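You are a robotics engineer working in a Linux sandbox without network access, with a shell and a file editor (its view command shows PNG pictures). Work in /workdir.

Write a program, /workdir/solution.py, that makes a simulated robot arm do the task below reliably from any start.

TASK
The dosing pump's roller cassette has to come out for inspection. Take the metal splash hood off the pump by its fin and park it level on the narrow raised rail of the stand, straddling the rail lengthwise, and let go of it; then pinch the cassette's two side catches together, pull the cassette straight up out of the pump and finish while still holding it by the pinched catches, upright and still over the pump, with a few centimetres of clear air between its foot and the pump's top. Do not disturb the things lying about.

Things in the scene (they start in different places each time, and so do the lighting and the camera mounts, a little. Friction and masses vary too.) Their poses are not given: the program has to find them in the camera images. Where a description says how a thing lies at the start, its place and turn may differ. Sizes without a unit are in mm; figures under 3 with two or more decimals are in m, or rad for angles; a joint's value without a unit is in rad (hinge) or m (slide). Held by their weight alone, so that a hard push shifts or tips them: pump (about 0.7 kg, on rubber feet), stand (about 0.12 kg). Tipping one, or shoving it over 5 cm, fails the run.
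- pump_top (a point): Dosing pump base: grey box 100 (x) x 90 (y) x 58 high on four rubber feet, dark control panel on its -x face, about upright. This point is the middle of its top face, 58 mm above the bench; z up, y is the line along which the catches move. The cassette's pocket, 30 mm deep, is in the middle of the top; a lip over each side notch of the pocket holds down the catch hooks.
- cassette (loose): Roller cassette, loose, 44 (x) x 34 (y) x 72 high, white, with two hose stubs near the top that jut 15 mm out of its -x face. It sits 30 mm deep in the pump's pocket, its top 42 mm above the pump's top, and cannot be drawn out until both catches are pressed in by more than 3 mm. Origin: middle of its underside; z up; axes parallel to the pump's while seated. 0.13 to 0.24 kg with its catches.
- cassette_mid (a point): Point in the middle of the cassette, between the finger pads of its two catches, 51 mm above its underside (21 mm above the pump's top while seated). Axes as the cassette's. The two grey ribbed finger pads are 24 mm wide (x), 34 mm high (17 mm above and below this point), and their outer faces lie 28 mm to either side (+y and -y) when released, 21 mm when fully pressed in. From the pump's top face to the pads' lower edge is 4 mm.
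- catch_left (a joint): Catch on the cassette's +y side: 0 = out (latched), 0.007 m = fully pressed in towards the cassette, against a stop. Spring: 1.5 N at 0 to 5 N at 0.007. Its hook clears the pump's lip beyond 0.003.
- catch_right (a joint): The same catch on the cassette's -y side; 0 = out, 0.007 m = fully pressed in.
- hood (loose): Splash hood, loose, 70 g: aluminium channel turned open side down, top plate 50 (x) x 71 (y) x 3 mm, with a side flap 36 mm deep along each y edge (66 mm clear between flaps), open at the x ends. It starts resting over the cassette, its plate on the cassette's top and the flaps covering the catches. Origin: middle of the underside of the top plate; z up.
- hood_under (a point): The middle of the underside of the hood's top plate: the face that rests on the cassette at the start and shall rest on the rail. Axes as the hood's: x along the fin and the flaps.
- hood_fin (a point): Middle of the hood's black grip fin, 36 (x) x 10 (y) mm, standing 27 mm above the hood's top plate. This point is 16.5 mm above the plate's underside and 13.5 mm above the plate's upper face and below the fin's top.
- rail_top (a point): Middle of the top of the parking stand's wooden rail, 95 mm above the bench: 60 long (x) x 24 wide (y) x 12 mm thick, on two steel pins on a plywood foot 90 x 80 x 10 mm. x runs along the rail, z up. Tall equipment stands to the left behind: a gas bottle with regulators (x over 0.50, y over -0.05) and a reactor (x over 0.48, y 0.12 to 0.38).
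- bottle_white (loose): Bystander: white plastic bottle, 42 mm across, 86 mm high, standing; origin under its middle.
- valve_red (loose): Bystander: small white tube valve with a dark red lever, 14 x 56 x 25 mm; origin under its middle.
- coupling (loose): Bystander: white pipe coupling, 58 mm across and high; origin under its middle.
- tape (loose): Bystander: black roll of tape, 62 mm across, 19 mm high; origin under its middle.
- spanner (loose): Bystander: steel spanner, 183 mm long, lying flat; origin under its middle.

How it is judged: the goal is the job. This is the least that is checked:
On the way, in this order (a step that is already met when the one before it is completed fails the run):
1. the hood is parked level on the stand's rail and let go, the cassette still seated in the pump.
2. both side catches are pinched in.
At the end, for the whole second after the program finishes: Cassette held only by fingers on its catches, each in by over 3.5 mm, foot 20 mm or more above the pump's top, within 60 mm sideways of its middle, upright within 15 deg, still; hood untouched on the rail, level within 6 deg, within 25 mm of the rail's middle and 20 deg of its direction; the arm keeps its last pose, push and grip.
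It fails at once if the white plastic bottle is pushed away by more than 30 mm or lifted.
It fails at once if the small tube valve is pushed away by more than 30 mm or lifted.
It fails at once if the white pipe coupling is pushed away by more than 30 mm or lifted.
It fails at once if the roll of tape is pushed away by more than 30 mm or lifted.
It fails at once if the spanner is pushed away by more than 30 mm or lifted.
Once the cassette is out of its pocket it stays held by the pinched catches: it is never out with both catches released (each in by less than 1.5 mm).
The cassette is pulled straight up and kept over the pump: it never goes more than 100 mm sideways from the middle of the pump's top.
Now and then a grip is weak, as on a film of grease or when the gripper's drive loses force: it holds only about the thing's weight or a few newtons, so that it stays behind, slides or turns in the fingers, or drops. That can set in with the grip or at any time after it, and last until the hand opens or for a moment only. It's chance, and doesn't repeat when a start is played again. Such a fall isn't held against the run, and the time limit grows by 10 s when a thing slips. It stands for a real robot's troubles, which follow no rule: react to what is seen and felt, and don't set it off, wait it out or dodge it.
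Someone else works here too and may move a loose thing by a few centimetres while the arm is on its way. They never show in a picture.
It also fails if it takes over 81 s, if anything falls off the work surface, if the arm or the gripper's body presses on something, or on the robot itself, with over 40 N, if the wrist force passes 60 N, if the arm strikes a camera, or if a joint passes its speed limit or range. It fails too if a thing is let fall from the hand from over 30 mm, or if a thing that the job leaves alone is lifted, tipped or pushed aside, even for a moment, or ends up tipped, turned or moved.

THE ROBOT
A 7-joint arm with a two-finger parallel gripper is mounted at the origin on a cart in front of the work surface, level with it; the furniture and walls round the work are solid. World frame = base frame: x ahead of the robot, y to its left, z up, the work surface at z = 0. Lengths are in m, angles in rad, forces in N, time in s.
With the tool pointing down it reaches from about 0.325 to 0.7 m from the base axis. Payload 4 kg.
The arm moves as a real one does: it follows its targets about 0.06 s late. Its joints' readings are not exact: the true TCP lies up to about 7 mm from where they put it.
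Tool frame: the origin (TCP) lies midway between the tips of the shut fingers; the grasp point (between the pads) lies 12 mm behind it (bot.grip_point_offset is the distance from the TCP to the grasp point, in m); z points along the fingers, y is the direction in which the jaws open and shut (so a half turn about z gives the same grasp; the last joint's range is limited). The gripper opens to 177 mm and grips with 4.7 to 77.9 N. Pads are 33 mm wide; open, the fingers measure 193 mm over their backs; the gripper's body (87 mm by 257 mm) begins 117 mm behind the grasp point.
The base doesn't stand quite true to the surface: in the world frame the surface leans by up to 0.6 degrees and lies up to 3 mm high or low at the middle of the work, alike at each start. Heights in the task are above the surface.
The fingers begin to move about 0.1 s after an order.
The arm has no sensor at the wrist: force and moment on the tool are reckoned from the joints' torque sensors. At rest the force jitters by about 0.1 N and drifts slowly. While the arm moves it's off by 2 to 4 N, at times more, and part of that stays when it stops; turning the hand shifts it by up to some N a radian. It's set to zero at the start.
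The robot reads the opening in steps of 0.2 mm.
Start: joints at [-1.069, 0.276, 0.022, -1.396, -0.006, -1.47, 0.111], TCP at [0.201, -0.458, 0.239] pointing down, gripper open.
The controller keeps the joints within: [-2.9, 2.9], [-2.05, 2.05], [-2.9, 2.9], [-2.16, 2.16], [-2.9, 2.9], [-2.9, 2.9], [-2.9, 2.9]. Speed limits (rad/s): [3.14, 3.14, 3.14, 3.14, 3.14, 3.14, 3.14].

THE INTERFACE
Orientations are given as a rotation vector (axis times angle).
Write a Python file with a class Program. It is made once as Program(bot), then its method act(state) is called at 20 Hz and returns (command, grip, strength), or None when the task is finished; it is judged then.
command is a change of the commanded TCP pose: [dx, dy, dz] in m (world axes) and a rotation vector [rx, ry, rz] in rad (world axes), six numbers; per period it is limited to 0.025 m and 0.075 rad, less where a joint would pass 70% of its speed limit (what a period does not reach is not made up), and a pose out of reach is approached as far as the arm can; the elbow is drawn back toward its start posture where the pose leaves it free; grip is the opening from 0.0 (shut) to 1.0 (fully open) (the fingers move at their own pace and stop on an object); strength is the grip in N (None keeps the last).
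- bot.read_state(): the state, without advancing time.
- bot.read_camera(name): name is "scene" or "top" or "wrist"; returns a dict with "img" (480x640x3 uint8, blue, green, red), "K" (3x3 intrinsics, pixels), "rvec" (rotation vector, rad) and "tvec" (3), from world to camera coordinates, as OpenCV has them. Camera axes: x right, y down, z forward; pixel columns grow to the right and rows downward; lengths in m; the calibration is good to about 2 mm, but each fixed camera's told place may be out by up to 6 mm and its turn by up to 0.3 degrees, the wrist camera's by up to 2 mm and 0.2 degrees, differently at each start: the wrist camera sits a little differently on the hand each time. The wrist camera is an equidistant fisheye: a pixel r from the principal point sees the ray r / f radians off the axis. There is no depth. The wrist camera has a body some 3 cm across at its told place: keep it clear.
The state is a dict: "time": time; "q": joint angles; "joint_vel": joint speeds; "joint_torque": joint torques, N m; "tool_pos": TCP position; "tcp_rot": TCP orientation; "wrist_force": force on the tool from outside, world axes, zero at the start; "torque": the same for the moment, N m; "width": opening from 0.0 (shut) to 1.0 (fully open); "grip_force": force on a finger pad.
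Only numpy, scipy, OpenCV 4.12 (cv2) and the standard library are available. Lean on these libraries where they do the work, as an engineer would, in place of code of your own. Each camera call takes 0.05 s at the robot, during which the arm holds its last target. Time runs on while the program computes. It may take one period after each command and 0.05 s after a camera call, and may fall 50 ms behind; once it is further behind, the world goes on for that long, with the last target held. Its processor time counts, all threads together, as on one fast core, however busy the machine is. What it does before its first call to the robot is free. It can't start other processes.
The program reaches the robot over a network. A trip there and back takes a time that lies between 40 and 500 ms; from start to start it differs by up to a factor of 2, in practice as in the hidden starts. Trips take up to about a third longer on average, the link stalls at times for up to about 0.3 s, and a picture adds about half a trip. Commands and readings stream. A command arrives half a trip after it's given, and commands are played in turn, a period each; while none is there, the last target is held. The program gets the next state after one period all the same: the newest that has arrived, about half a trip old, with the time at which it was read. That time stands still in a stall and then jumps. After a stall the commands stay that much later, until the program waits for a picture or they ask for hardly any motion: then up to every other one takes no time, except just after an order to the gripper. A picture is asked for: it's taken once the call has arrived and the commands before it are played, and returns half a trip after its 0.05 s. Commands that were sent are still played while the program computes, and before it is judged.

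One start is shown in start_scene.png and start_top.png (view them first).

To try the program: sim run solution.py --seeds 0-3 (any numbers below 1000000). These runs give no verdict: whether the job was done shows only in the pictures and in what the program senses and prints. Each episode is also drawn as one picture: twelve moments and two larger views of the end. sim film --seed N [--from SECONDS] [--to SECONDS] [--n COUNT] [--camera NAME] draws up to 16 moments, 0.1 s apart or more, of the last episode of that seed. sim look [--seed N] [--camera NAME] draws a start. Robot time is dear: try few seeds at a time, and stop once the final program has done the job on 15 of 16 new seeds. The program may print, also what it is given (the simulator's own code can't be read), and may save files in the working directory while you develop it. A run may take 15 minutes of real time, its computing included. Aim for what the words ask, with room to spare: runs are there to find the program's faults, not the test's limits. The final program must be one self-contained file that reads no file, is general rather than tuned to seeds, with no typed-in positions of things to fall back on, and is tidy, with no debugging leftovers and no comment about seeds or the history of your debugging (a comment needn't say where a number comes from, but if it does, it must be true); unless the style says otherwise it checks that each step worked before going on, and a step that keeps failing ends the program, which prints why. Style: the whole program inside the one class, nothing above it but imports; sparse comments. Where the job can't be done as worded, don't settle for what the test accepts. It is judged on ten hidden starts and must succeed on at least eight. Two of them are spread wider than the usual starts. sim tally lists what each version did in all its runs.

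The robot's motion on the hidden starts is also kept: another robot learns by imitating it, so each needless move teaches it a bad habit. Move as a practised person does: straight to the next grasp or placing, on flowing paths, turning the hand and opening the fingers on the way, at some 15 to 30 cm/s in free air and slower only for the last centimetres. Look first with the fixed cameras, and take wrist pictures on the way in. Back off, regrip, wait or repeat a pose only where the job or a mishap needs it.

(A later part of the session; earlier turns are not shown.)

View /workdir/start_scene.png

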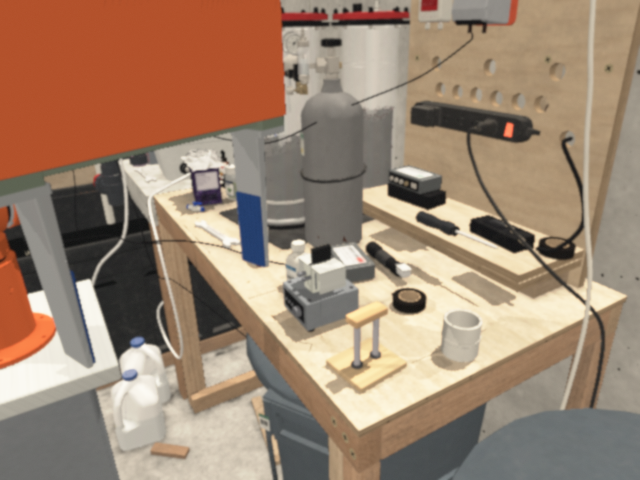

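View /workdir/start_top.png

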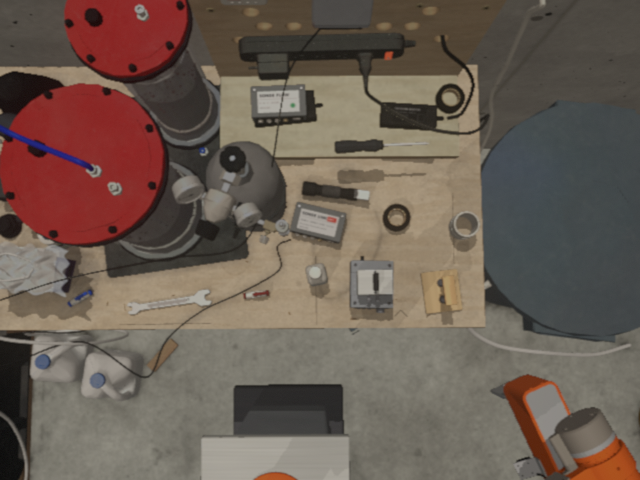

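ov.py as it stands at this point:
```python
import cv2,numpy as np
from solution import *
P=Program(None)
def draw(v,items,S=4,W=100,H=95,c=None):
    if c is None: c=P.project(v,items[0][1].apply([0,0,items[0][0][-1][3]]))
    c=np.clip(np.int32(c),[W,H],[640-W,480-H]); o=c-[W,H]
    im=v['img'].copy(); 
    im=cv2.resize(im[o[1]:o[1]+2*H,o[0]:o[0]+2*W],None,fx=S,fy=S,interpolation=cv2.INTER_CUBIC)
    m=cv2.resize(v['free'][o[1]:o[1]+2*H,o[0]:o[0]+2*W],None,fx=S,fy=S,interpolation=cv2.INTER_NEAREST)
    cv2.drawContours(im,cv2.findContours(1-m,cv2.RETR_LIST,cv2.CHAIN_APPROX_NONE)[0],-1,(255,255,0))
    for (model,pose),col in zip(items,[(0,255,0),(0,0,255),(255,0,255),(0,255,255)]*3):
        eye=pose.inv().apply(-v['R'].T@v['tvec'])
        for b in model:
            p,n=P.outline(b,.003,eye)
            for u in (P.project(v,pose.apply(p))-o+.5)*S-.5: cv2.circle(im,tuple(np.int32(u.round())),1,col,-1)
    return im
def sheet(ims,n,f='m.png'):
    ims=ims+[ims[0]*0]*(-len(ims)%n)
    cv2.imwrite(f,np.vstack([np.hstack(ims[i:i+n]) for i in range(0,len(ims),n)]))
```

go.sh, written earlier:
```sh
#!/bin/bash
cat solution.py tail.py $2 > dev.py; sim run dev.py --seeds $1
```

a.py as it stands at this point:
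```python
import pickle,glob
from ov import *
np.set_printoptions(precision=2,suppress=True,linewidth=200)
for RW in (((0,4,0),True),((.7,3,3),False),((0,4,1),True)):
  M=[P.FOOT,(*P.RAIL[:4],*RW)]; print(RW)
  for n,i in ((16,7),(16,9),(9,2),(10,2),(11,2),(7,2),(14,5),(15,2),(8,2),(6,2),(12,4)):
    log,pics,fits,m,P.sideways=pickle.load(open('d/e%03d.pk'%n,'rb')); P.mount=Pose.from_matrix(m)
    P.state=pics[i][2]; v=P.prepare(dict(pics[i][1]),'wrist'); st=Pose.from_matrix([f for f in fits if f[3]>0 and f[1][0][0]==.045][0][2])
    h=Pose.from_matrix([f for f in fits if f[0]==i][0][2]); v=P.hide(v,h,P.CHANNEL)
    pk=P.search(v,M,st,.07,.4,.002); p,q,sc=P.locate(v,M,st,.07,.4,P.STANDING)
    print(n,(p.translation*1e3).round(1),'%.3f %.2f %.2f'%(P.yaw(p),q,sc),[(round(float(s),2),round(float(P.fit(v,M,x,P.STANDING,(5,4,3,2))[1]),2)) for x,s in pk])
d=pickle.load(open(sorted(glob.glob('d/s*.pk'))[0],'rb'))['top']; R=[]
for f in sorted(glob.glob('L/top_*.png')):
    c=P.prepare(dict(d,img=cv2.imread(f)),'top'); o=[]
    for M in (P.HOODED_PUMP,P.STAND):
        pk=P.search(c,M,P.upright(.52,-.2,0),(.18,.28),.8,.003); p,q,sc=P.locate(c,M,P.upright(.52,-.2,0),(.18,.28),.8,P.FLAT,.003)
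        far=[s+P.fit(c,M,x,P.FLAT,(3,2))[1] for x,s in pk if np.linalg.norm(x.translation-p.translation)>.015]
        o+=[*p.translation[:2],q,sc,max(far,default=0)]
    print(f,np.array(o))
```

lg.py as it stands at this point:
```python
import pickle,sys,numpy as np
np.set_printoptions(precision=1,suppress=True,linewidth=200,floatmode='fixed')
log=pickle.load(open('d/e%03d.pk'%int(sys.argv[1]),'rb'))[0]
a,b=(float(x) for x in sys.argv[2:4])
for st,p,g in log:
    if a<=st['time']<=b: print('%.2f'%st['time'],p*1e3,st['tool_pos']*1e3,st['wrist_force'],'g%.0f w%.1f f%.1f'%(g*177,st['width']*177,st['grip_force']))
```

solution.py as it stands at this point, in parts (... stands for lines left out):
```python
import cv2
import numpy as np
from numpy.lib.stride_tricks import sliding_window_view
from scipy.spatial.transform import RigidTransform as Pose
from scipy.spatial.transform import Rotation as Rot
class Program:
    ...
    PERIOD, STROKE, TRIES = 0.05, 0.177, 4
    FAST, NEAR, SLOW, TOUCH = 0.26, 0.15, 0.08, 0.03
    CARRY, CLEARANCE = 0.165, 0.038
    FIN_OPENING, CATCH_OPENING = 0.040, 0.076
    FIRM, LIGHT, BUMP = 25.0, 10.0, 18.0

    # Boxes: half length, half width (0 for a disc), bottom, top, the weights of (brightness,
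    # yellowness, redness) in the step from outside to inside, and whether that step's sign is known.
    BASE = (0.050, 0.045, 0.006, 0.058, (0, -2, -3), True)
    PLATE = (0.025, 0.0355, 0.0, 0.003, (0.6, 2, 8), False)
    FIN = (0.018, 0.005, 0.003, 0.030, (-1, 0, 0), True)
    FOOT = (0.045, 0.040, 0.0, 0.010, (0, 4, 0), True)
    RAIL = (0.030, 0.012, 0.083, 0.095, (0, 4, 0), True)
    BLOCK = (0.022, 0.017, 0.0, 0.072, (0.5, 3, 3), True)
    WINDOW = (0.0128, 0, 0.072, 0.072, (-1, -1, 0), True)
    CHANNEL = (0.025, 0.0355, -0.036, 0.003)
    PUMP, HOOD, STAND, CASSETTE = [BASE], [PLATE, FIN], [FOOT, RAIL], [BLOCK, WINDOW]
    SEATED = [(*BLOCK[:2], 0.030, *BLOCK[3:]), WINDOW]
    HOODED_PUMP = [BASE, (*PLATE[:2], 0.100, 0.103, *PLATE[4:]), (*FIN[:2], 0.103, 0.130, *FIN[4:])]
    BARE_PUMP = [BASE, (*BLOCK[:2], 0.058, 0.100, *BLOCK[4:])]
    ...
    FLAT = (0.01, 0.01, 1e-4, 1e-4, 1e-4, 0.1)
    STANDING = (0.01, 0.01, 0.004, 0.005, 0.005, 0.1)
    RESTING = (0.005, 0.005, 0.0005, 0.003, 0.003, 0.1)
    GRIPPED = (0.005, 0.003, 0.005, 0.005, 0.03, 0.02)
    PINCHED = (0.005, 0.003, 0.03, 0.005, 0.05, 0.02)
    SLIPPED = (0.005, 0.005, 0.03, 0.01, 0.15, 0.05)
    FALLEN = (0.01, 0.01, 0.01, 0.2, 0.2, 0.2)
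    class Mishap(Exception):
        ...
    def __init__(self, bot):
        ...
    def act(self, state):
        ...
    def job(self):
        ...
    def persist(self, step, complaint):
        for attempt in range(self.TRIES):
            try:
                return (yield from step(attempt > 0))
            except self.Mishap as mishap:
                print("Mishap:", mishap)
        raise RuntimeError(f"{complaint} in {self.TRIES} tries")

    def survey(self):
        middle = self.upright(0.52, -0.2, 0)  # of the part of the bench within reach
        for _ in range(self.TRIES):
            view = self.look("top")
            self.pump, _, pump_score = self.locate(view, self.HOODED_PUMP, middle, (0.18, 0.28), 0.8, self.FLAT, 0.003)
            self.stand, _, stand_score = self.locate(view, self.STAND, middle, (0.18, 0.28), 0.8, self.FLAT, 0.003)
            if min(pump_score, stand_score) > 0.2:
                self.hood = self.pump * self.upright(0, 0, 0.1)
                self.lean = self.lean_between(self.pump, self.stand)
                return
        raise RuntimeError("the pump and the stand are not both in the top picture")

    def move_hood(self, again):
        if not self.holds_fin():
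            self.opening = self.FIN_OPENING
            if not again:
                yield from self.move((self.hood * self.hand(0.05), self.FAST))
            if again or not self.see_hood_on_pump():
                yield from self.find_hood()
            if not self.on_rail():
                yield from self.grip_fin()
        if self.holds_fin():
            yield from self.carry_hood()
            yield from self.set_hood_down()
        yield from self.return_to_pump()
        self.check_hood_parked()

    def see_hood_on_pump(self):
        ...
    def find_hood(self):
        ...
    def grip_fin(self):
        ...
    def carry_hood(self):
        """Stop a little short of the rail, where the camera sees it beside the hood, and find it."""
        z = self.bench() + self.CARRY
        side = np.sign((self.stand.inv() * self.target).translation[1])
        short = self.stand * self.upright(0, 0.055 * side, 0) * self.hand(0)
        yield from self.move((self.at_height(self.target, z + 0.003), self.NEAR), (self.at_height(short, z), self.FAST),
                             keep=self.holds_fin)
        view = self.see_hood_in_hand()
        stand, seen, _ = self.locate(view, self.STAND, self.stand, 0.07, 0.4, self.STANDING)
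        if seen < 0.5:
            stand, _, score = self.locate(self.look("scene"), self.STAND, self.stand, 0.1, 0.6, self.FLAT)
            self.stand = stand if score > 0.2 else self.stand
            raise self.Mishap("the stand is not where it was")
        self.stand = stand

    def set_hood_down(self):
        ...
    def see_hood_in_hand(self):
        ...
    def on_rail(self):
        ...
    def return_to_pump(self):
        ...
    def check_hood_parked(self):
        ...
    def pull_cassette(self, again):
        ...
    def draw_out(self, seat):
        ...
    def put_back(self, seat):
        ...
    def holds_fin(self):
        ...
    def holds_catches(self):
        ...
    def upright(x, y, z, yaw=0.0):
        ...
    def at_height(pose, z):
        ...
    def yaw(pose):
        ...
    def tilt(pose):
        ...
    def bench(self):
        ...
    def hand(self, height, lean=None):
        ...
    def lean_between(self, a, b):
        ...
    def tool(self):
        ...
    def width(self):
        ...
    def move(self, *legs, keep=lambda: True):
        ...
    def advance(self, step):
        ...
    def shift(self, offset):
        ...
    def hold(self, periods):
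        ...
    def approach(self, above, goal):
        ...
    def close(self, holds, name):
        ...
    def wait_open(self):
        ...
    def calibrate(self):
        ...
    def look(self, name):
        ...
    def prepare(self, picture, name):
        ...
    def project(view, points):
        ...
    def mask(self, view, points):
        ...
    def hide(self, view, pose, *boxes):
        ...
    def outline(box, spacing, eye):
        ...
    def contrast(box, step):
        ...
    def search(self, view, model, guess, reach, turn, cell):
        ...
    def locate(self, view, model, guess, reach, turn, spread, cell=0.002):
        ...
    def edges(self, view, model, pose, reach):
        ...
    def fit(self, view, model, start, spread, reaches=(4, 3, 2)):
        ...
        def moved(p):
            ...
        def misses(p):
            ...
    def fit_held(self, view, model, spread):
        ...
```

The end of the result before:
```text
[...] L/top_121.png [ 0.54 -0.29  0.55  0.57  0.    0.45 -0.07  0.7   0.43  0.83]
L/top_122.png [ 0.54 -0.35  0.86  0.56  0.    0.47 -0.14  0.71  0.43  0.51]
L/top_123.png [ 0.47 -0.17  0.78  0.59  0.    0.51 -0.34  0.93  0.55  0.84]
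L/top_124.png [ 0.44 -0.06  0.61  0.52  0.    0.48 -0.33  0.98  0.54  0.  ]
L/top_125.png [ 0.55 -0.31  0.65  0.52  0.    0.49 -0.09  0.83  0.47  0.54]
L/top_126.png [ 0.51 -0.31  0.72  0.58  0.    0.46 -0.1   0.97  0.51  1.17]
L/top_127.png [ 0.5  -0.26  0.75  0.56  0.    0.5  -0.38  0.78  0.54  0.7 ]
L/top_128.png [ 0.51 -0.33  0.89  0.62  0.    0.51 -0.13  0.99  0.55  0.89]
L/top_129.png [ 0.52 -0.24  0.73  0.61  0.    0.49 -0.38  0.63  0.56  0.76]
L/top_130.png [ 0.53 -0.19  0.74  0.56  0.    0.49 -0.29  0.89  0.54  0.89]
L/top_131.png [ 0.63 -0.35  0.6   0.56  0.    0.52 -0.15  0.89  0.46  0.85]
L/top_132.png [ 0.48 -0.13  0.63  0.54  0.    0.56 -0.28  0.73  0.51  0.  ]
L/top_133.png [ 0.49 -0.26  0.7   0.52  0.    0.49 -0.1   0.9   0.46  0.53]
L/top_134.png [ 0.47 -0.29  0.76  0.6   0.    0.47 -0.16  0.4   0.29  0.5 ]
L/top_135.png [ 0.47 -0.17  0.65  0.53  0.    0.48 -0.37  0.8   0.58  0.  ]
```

```bash
cd /workdir; sed -i 's/RAIL = (0.030, 0.012, 0.083, 0.095, (0, 4, 0), True)/RAIL = (0.030, 0.012, 0.083, 0.095, (0.7, 3, 3), False)/' solution.py
cat > a.py <<'E'
import pickle,glob
from ov import *
np.set_printoptions(precision=2,suppress=True,linewidth=200)
d=pickle.load(open(sorted(glob.glob('d/s*.pk'))[0],'rb'))['top']; M=P.STAND; mid=P.upright(.52,-.2,0)
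def T(c):
    pk=P.search(c,M,mid,(.18,.28),.8,.003); p,q,sc=P.locate(c,M,mid,(.18,.28),.8,P.FLAT,.003)
    far=[s+P.fit(c,M,x,P.FLAT,(3,2))[1] for x,s in pk if np.linalg.norm(x.translation-p.translation)>.03]
    return np.array([*p.translation[:2],P.yaw(p),q,sc,q+sc-max(far,default=0)])
for f in sorted(glob.glob('L/top_*.png')): print(f,T(P.prepare(dict(d,img=cv2.imread(f)),'top')))
for f in sorted(glob.glob('d/s*.pk')):
    e=pickle.load(open(f,'rb')); print(T(P.prepare(e['top'],'top')),T(P.prepare(e['scene'],'scene')))
for p in pickle.load(open('d/e016.pk','rb'))[1]:
    if p[0]!='wrist': print(p[0],T(P.prepare(p[1],p[0])))
E
python3 a.py
```

```text
L/top_100.png [ 0.46 -0.09 -0.08  0.85  0.41  0.69]
L/top_101.png [ 0.48 -0.34 -0.11  0.61  0.43  0.46]
L/top_102.png [ 0.5  -0.12  0.08  0.88  0.44  0.85]
L/top_103.png [ 0.44 -0.13  0.34  0.91  0.44  0.72]
L/top_104.png [ 0.51 -0.13 -0.09  0.81  0.48  1.29]
L/top_105.png [ 0.49 -0.26  0.06  0.89  0.46  0.67]
L/top_106.png [ 0.5  -0.34 -0.29  0.88  0.5   1.39]
L/top_107.png [ 0.46 -0.13  0.15  0.76  0.39  0.64]
L/top_108.png [ 0.48 -0.18  0.04  0.98  0.49  0.76]
L/top_109.png [ 0.44 -0.22  0.17  0.92  0.47  1.39]
L/top_110.png [ 0.44 -0.26 -0.28  0.99  0.46  1.45]
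L/top_111.png [ 0.45 -0.09  0.01  0.88  0.46  0.86]
L/top_112.png [ 0.49 -0.14 -0.24  1.    0.49  1.49]
L/top_113.png [ 0.52 -0.07 -0.25  0.8   0.43  1.24]
L/top_114.png [ 0.49 -0.14 -0.22  0.9   0.54  1.44]
L/top_115.png [ 0.46 -0.34 -0.07  0.96  0.5   1.46]
L/top_116.png [ 0.5  -0.18  0.01  0.88  0.43  1.31]
L/top_117.png [ 0.48 -0.09 -0.1   0.75  0.42  1.17]
L/top_118.png [ 0.51 -0.35 -0.35  0.91  0.53  1.44]
L/top_119.png [ 0.48 -0.23 -0.31  0.89  0.44  1.33]
L/top_120.png [ 0.53 -0.28 -0.32  0.77  0.45  1.22]
L/top_121.png [ 0.45 -0.07  0.07  0.87  0.4   1.27]
L/top_122.png [ 0.47 -0.14 -0.21  0.77  0.41  1.18]
L/top_123.png [ 0.51 -0.34 -0.22  0.92  0.46  1.38]
L/top_124.png [ 0.48 -0.33  0.08  0.97  0.52  1.49]
L/top_125.png [ 0.49 -0.09  0.25  0.81  0.47  0.74]
L/top_126.png [ 0.46 -0.1   0.05  0.99  0.49  1.48]
L/top_127.png [ 0.5  -0.38 -0.08  0.82  0.51  1.33]
L/top_128.png [ 0.51 -0.13 -0.19  0.98  0.51  1.49]
L/top_129.png [ 0.49 -0.38 -0.01  0.63  0.5   1.13]
L/top_130.png [ 0.49 -0.29  0.23  0.87  0.5   1.37]
L/top_131.png [ 0.52 -0.15  0.04  0.89  0.46  0.91]
L/top_132.png [ 0.56 -0.28  0.27  0.62  0.42  0.53]
L/top_133.png [ 0.49 -0.1   0.09  0.89  0.33  0.8 ]
L/top_134.png [ 0.48 -0.14 -0.24  0.91  0.48  1.39]
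L/top_135.png [ 0.48 -0.37  0.1   0.8   0.5   1.29]
[ 0.54 -0.4   0.01  0.75  0.57  1.32] [ 0.54 -0.41 -0.01  0.78  0.45  1.23]
[ 0.46 -0.09 -0.31  1.    0.47  1.47] [ 0.45 -0.09 -0.32  0.83  0.36  1.19]
[ 0.48 -0.37 -0.24  0.8   0.49  1.29] [ 0.47 -0.37 -0.24  0.66  0.41  0.62]
[ 0.5  -0.36 -0.06  0.97  0.51  1.48] [ 0.5  -0.37 -0.05  0.68  0.44  1.13]
top [ 0.55 -0.32  0.3   0.82  0.45  0.71]
scene [ 0.54 -0.32  0.31  0.85  0.47  1.31]
scene [ 0.54 -0.32  0.32  0.76  0.48  1.23]
scene [ 0.54 -0.32  0.32  0.8   0.48  1.27]
```

```bash
cd /workdir; python3 - <<'E'
s=open('solution.py').read()
a=s.index("    def survey"); b=s.index("    def move_hood")
s=s[:a]+'''    def survey(self):
        for name in ("top", "top", "scene"):
            view = self.look(name)
            self.pump, self.stand = self.scan(view, self.HOODED_PUMP), self.scan(view, self.STAND)
            if self.pump is not None and self.stand is not None:
                self.hood = self.pump * self.upright(0, 0, 0.1)
                self.lean = self.lean_between(self.pump, self.stand)
                return
        raise RuntimeError("the fixed cameras do not show both the pump and the stand")

    def scan(self, view, model):
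        """Look for a thing over all of the bench that the arm reaches."""
        pose, seen, score = self.locate(view, model, self.upright(0.52, -0.2, 0), (0.18, 0.28), 0.8, self.FLAT, 0.003)
        return pose if seen + score > 0.7 else None

'''+s[b:]
s=s.replace('''            stand, _, score = self.locate(self.look("scene"), self.STAND, self.stand, 0.1, 0.6, self.FLAT)
            self.stand = stand if score > 0.2 else self.stand
''','''            stand = self.scan(self.look("scene"), self.STAND)
            self.stand = self.stand if stand is None else stand
''')
open('solution.py','w').write(s)
E
cat > sm.py <<'E'
import pickle,sys
from solution import *
np.set_printoptions(precision=1,suppress=True,linewidth=200,floatmode='fixed')
for n in sys.argv[1:]:
    log,pics,fits,m,sw=pickle.load(open('d/e%03d.pk'%int(n),'rb'))
    L=lambda h:[f for f in fits if f[1][0][0]==h]
    st=Pose.from_matrix(L(.045)[-1][2]); k=L(.045)[-1][0]; h=Pose.from_matrix([f for f in L(.025) if f[0]==k][0][2]); o=st.inv()*h
    pu=Pose.from_matrix(L(.05)[-1][2]); c=pu.inv()*Pose.from_matrix(L(.022)[-1][2])
    gf=np.array([l[0]['grip_force'] for l in log]); w=np.array([l[0]['width']*177 for l in log]); g=np.array([l[2] for l in log])
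    dips=[round(log[i][0]['time'],1) for i in range(1,len(log)) if gf[i-1]>20 and gf[i]<18 and g[i-8:i+1].max()==0]
    p0=Pose.from_matrix(L(.05)[2][2])
    print(n,'hood',o.translation*1e3-[0,0,95],'%.1f'%np.degrees(o.rotation.magnitude()),'cass',c.translation*1e3-[0,0,58],'%.1f'%np.degrees(c.rotation.magnitude()),'w %.1f f %.0f'%(w[-1],gf[-1]),'pumpmoved',(pu.translation-p0.translation)*1e3,'q',' '.join('%.0f'%(f[3]*100) for f in fits[:17]),dips)
E
./go.sh 200-205
```

```text
seed 200: ran (14.27 s, 0.47 s of it while the program computed)
  peaks (forces smoothed over 0.04 s; joint_speed as a share of its limit): {'wrist_N': 7.65, 'joint_speed': 0.15}
  printed:
    saved 19 lean 0.17 q4 -1.88 twwwww
seed 201: ran (14.34 s, 0.61 s of it while the program computed)
  peaks (forces smoothed over 0.04 s; joint_speed as a share of its limit): {'wrist_N': 6.53, 'joint_speed': 0.42}
  printed:
    saved 18 lean 0.00 q4 -1.49 twwwww
seed 202: ran (14.79 s, 0.31 s of it while the program computed)
  peaks (forces smoothed over 0.04 s; joint_speed as a share of its limit): {'wrist_N': 5.02, 'joint_speed': 0.18}
  printed:
    saved 17 lean 0.06 q4 -1.80 twwwww
seed 203: ran (15.22 s, 0.63 s of it while the program computed)
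  peaks (forces smoothed over 0.04 s; joint_speed as a share of its limit): {'wrist_N': 15.16, 'joint_speed': 0.2}; upsets: ['stand was moved 23 mm at 5.7 s']
  printed:
    saved 20 lean 0.00 q4 -1.82 twwwwtw
seed 204: ran (15.75 s, 0.39 s of it while the program computed)
  peaks (forces smoothed over 0.04 s; joint_speed as a share of its limit): {'wrist_N': 8.42, 'joint_speed': 0.23}
  printed:
    saved 21 lean 0.20 q4 -1.92 twwwwtw
seed 205: ran (14.97 s, 0.53 s of it while the program computed)
  peaks (forces smoothed over 0.04 s; joint_speed as a share of its limit): {'wrist_N': 7.99, 'joint_speed': 0.28}; upsets: ['stand was moved 21 mm at 3.9 s']
  printed:
    saved 22 lean 0.19 q4 -1.94 twwwww
seed 200 drawn, picture: /workdir/pics/film_23_200.png
seed 201 drawn, picture: /workdir/pics/film_23_201.png
seed 202 drawn, picture: /workdir/pics/film_23_202.png
seed 203 drawn, picture: /workdir/pics/film_23_203.png
seed 204 drawn, picture: /workdir/pics/film_23_204.png
seed 205 drawn, picture: /workdir/pics/film_23_205.png
6 run
```

```bash
cd /workdir; python3 sm.py 17 18 19 20 21 22; python3 lg.py 20 4.6 9.3; python3 lg.py 22 2.5 4.3 | awk 'NR%3==0'
cat > ends.py <<'E'
import cv2,numpy as np,sys,glob,os
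ims=[]
for s in sys.argv[1:]:
    f=max(glob.glob('pics/film_*_%s.png'%s),key=os.path.getmtime); im=cv2.imread(f)
    a=np.hstack([cv2.resize(im[530:650,1000:1180],(405,270),interpolation=cv2.INTER_CUBIC),im[760:1030,60:560]]); cv2.putText(a,s,(5,25),0,.9,(0,255,0),2); ims.append(a)
ims+=[ims[0]*0]*(len(ims)%2)
cv2.imwrite('m2.png',np.vstack([np.hstack(ims[i:i+2]) for i in range(0,len(ims),2)]))
E
python3 ends.py 200 201 202 203 204 205
```

View /workdir/m2.png

```text
17 hood [-0.0 -0.3  1.8] 0.8 cass [ 0.6 -0.9 39.0] 0.7 w 39.3 f 25 pumpmoved [-0.1 -0.1  0.1] q 81 100 59 90 92 92 92 89 98 90 96 80 93 93 84 80 []
18 hood [ 0.4 -0.6  1.6] 0.3 cass [-0.6 -0.4 36.6] 0.8 w 39.1 f 25 pumpmoved [-0.3 -0.3 -1.1] q 80 86 50 77 88 88 88 95 99 92 100 86 81 75 87 90 []
19 hood [ 0.7 -0.6  2.2] 0.4 cass [-0.2 -0.5 38.6] 0.5 w 39.3 f 25 pumpmoved [-0.3 -0.5 -0.2] q 71 79 45 100 81 84 87 98 93 100 88 79 99 98 100 96 []
20 hood [ 0.9 -0.0  3.1] 0.3 cass [-0.6 -0.1 38.4] 0.6 w 39.5 f 25 pumpmoved [-1.0 -0.6 -1.1] q 80 96 60 100 88 87 88 94 94 98 100 62 99 84 94 88 86 []
21 hood [ 0.8 -0.8  2.0] 0.3 cass [-0.1 -0.7 37.9] 0.5 w 39.3 f 25 pumpmoved [-0.2 -0.2 -1.0] q 65 97 46 96 99 96 97 91 99 100 100 0 92 97 98 99 97 []
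22 hood [ 1.4 -0.6  3.3] 0.4 cass [-0.1 -0.5 37.8] 0.7 w 39.3 f 25 pumpmoved [-0.2 -0.3 -0.1] q 80 100 63 92 91 95 94 100 99 100 100 74 94 93 100 95 []
4.64 [ 469.1 -284.5  132.7] [ 467.4 -284.3  105.4] [-1.1 -0.6 -2.7] g0 w9.9 f25.0
4.71 [ 469.1 -284.5  139.8] [ 467.5 -284.4  105.5] [-0.1 -0.3 -2.6] g0 w9.9 f25.0
4.74 [ 469.1 -284.2  146.7] [ 467.6 -284.4  105.6] [-0.4 -0.6 -2.5] g0 w9.9 f25.0
4.80 [ 469.1 -282.7  152.6] [ 467.9 -284.6  105.9] [-0.2  0.0 -2.0] g0 w9.9 f25.0
4.86 [ 469.0 -279.3  157.0] [ 468.5 -284.7  107.0] [-0.1 -2.2 -2.7] g0 w9.9 f25.0
4.90 [ 469.0 -273.6  159.5] [ 468.2 -284.6  108.5] [-0.2 -1.7 -3.7] g0 w9.9 f25.0
4.95 [ 468.8 -265.9  160.4] [ 467.6 -284.2  111.7] [-0.4  1.4 -5.1] g0 w9.9 f25.0
5.00 [ 468.7 -257.1  160.5] [ 467.5 -284.2  117.5] [-1.7 -1.4 -3.6] g0 w9.9 f25.0
5.06 [ 468.6 -248.0  160.2] [ 467.9 -284.5  126.0] [-1.1 -1.8 -2.7] g0 w9.9 f25.0
5.11 [ 468.4 -238.9  160.0] [ 468.2 -284.7  133.4] [-1.9 -1.0 -2.4] g0 w9.9 f25.0
5.16 [ 468.3 -229.8  159.8] [ 468.2 -284.7  140.6] [-2.5 -0.1 -2.0] g0 w9.9 f25.0
5.21 [ 468.2 -220.6  159.5] [ 468.3 -284.5  147.3] [-2.1 -0.5 -0.4] g0 w9.9 f25.0
5.25 [ 468.0 -211.5  159.3] [ 467.9 -283.8  152.3] [ 0.4 -1.0 -1.1] g0 w9.9 f25.0
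5.29 [ 467.9 -202.4  159.1] [ 466.9 -282.6  156.4] [-3.5 -1.5 -0.9] g0 w9.9 f25.0
5.33 [ 467.7 -193.3  158.9] [ 465.8 -280.8  159.8] [-0.1 -1.6 -1.8] g0 w9.9 f25.0
5.41 [ 467.6 -184.5  158.6] [ 465.1 -272.1  163.2] [-1.0 -2.6 -1.4] g0 w9.9 f25.0
5.45 [ 467.5 -176.8  158.4] [ 464.9 -263.3  163.2] [-1.4 -0.9 -3.2] g0 w9.9 f25.0
5.50 [ 467.4 -171.1  158.3] [ 465.5 -251.7  162.9] [-0.1 -2.6 -2.6] g0 w9.9 f25.0
5.54 [ 467.4 -167.7  158.2] [ 466.5 -241.9  162.5] [ 0.1 -1.9 -1.7] g0 w9.9 f25.0
5.61 [ 467.3 -166.2  158.2] [ 467.9 -227.9  162.3] [-0.6  0.5 -3.3] g0 w9.9 f25.0
5.65 [ 467.3 -165.9  158.2] [ 468.0 -221.0  162.1] [-0.5 -2.4 -1.4] g0 w9.9 f25.0
5.71 [ 467.2 -165.6  158.1] [ 467.8 -210.4  161.9] [-0.9 -0.9 -2.2] g0 w9.9 f25.0
6.28 [ 466.9 -164.5  158.0] [ 466.3 -165.1  159.8] [ 0.2 -0.8 -1.7] g0 w9.9 f25.0
6.32 [ 466.0 -162.0  157.6] [ 466.2 -165.3  159.8] [-0.3 -0.6 -1.3] g0 w9.9 f25.0
6.36 [ 464.6 -157.8  156.9] [ 466.2 -165.3  159.8] [ 0.1 -0.3 -1.4] g0 w9.9 f25.0
6.42 [ 462.7 -152.1  156.0] [ 466.2 -165.6  159.8] [ 1.1 -0.4 -1.5] g0 w9.9 f25.0
6.47 [ 460.5 -145.6  155.0] [ 466.0 -166.0  159.7] [ 0.4 -1.4 -2.0] g0 w9.9 f25.0
6.52 [ 458.2 -138.8  153.9] [ 465.9 -166.1  159.6] [-0.5 -1.4 -1.2] g0 w9.9 f25.0
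6.57 [ 455.9 -132.1  152.9] [ 465.4 -165.7  159.3] [ 1.5 -1.2 -1.3] g0 w9.9 f25.0
6.62 [ 453.7 -125.3  151.8] [ 462.1 -163.2  158.5] [ 0.5 -1.7 -0.9] g0 w9.9 f25.0
6.67 [ 451.4 -118.5  150.8] [ 459.0 -158.1  157.9] [-1.0 -1.2 -1.4] g0 w9.9 f25.0
6.72 [ 449.2 -112.0  149.6] [ 457.0 -150.6  156.8] [-0.2  0.4 -2.2] g0 w9.9 f25.0
6.76 [ 447.3 -106.3  148.1] [ 456.0 -145.2  156.1] [-0.2 -1.2 -3.0] g0 w9.9 f25.0
6.82 [ 445.8 -102.1  146.1] [ 454.5 -135.0  154.9] [-0.4 -2.5 -1.8] g0 w9.9 f25.0
6.88 [445.0 -99.6 143.3] [ 453.3 -124.2  153.7] [-2.6  0.4 -1.0] g0 w9.9 f25.0
6.92 [444.6 -98.5 140.1] [ 452.3 -116.9  152.8] [-0.5  1.1 -2.8] g0 w9.9 f25.0
6.96 [444.5 -98.2 136.4] [ 450.7 -111.9  152.0] [-2.1 -0.4 -2.1] g0 w9.9 f25.0
7.02 [444.5 -98.2 132.7] [ 447.7 -105.8  150.5] [-0.3  1.1 -2.8] g0 w9.9 f25.0
7.06 [444.5 -98.2 129.0] [ 445.3 -101.9  149.0] [-2.3  1.5 -0.7] g0 w9.9 f25.0
7.12 [444.5 -98.2 125.2] [444.0 -98.6 146.2] [-0.6 -0.7 -0.5] g0 w9.9 f25.0
7.17 [444.5 -98.2 121.5] [443.5 -97.3 142.9] [ 0.4  0.2 -3.6] g0 w9.9 f25.0
7.22 [444.5 -98.2 117.8] [443.6 -97.4 140.7] [ 0.4 -0.1 -0.2] g0 w9.9 f25.0
7.27 [444.5 -98.2 114.2] [443.6 -97.8 137.2] [-0.2  0.3 -3.0] g0 w9.9 f25.0
7.32 [444.5 -98.2 111.1] [443.5 -98.2 133.3] [-0.4 -0.1 -2.3] g0 w9.9 f25.0
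7.38 [444.5 -98.2 108.7] [443.4 -98.4 128.6] [-0.2  0.6 -2.8] g0 w9.9 f25.0
7.42 [444.5 -98.2 107.3] [443.4 -98.4 124.6] [-1.7 -2.0 -2.5] g0 w9.9 f25.0
7.47 [444.5 -98.2 106.7] [443.4 -98.4 120.6] [-0.8 -2.4 -2.8] g0 w9.9 f25.0
7.53 [444.5 -98.2 106.6] [443.3 -98.5 116.8] [-0.7 -0.0 -0.6] g0 w9.9 f25.0
7.58 [444.5 -98.2 106.6] [443.2 -98.4 113.4] [-2.0 -0.2 -3.6] g0 w9.9 f25.0
7.62 [444.5 -98.2 106.6] [443.1 -98.4 110.8] [-1.4  1.5 -2.7] g0 w9.9 f25.0
7.67 [444.5 -98.2 106.4] [443.1 -98.4 109.1] [-1.3  0.4 -1.8] g0 w9.9 f25.0
7.72 [444.5 -98.2 105.6] [443.1 -98.4 108.4] [-1.0  0.4 -2.6] g0 w9.9 f25.0
7.77 [444.5 -98.2 104.4] [443.2 -98.4 108.1] [-0.7  0.3 -1.2] g0 w9.9 f25.0
7.83 [444.5 -98.2 102.9] [442.8 -98.3 107.6] [-0.9  0.6 -2.2] g0 w9.9 f25.0
7.87 [444.5 -98.2 101.6] [442.5 -98.1 107.1] [-1.0  0.0 -1.1] g0 w9.9 f25.0
7.92 [444.5 -98.2 100.8] [442.1 -97.9 106.7] [-0.3  0.2 -1.0] g0 w9.9 f25.0
7.97 [444.5 -98.2 100.6] [442.2 -98.0 106.3] [-1.1 -0.1 -1.3] g0 w9.9 f25.0
8.03 [444.5 -98.2 100.6] [443.1 -98.1 105.5] [ 0.5 -0.4 -2.2] g0 w9.9 f25.0
8.33 [444.5 -98.2 100.6] [445.4 -98.3 102.8] [-0.8 -0.7 -1.7] g0 w9.9 f25.0
8.42 [444.5 -98.2 100.6] [445.0 -98.2 102.6] [-0.6 -1.2 -1.3] g76 w9.9 f25.0
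8.47 [444.5 -98.2 100.6] [444.8 -98.2 102.5] [-0.8 -1.3 -1.4] g76 w9.9 f25.0
8.52 [444.5 -98.2 100.6] [444.8 -98.3 102.2] [-0.2 -0.6  0.2] g76 w9.9 f25.0
8.57 [444.5 -98.2 100.9] [444.9 -98.4 101.4] [-3.9 -0.4  9.3] g76 w9.9 f25.0
8.62 [444.6 -98.2 102.0] [445.3 -98.7 101.4] [-0.8 -1.2 15.6] g76 w9.9 f25.0
8.68 [444.7 -98.1 104.7] [445.3 -98.7 101.3] [-0.5 -1.8  2.8] g76 w10.1 f0.1
8.72 [444.9 -98.0 109.2] [445.6 -98.4  99.7] [ 0.9 -1.7 -3.3] g76 w15.4 f0.0
8.76 [445.1 -97.8 115.2] [445.3 -98.3  99.6] [-0.0 -0.7 -3.0] g76 w20.7 f0.0
8.82 [445.4 -97.6 122.1] [444.7 -98.2  99.3] [-1.0 -0.2 -2.1] g76 w31.6 f0.0
8.87 [445.7 -97.9 129.0] [444.2 -98.2  99.4] [-0.9 -0.1 -1.3] g76 w41.3 f0.0
8.93 [446.2 -99.7 134.9] [442.5 -97.9 100.6] [-1.2  0.2 -3.0] g76 w52.9 f0.0
8.97 [ 447.0 -104.3  139.0] [441.8 -97.6 103.8] [-0.9 -0.3 -3.1] g76 w62.8 f0.0
9.03 [ 448.1 -112.0  141.0] [442.5 -97.5 109.6] [ 1.1 -0.4 -2.5] g76 w71.0 f0.0
9.07 [ 449.5 -122.5  141.3] [443.2 -97.3 116.4] [ 0.0  0.6 -1.8] g76 w74.4 f0.0
9.12 [ 451.0 -134.5  140.6] [443.8 -97.3 122.3] [-2.2  1.1 -0.8] g76 w75.3 f0.0
9.17 [ 452.6 -147.0  139.5] [444.6 -98.5 128.7] [-0.7  0.1 -1.9] g76 w75.8 f0.0
9.22 [ 454.1 -159.5  138.5] [ 446.0 -102.0  134.5] [ 0.4  1.5 -2.2] g76 w76.0 f0.0
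9.28 [ 455.7 -172.1  137.5] [ 447.7 -108.7  138.5] [-0.3  2.7 -1.0] g76 w76.0 f0.0
3.27 [ 448.6 -279.3  145.4] [ 442.8 -282.3  151.4] [-0.1  0.2  1.9] g40 w40.0 f0.0
3.41 [ 453.5 -276.9  134.9] [ 442.2 -282.7  150.9] [-1.2  0.3  2.7] g40 w40.0 f0.0
3.56 [ 454.1 -276.6  123.6] [ 444.3 -281.7  147.5] [-0.3 -1.2  2.9] g40 w40.0 f0.0
3.72 [ 454.1 -276.6  113.1] [ 452.7 -279.7  138.8] [ 0.2 -0.1  2.2] g40 w40.0 f0.0
3.85 [ 454.0 -276.6  108.7] [ 453.1 -278.8  128.3] [-1.2  1.6  0.2] g40 w40.0 f0.0
4.00 [ 454.0 -276.6  108.6] [ 452.4 -278.5  116.9] [ 0.5 -0.6  1.8] g40 w40.0 f0.0
4.17 [ 454.0 -276.6  108.6] [ 452.0 -278.3  110.4] [ 0.1 -0.3  2.0] g0 w40.0 f0.0
4.28 [ 454.0 -276.6  108.6] [ 452.0 -277.8  109.9] [-0.4 -0.1  2.2] g0 w40.0 f0.0
```

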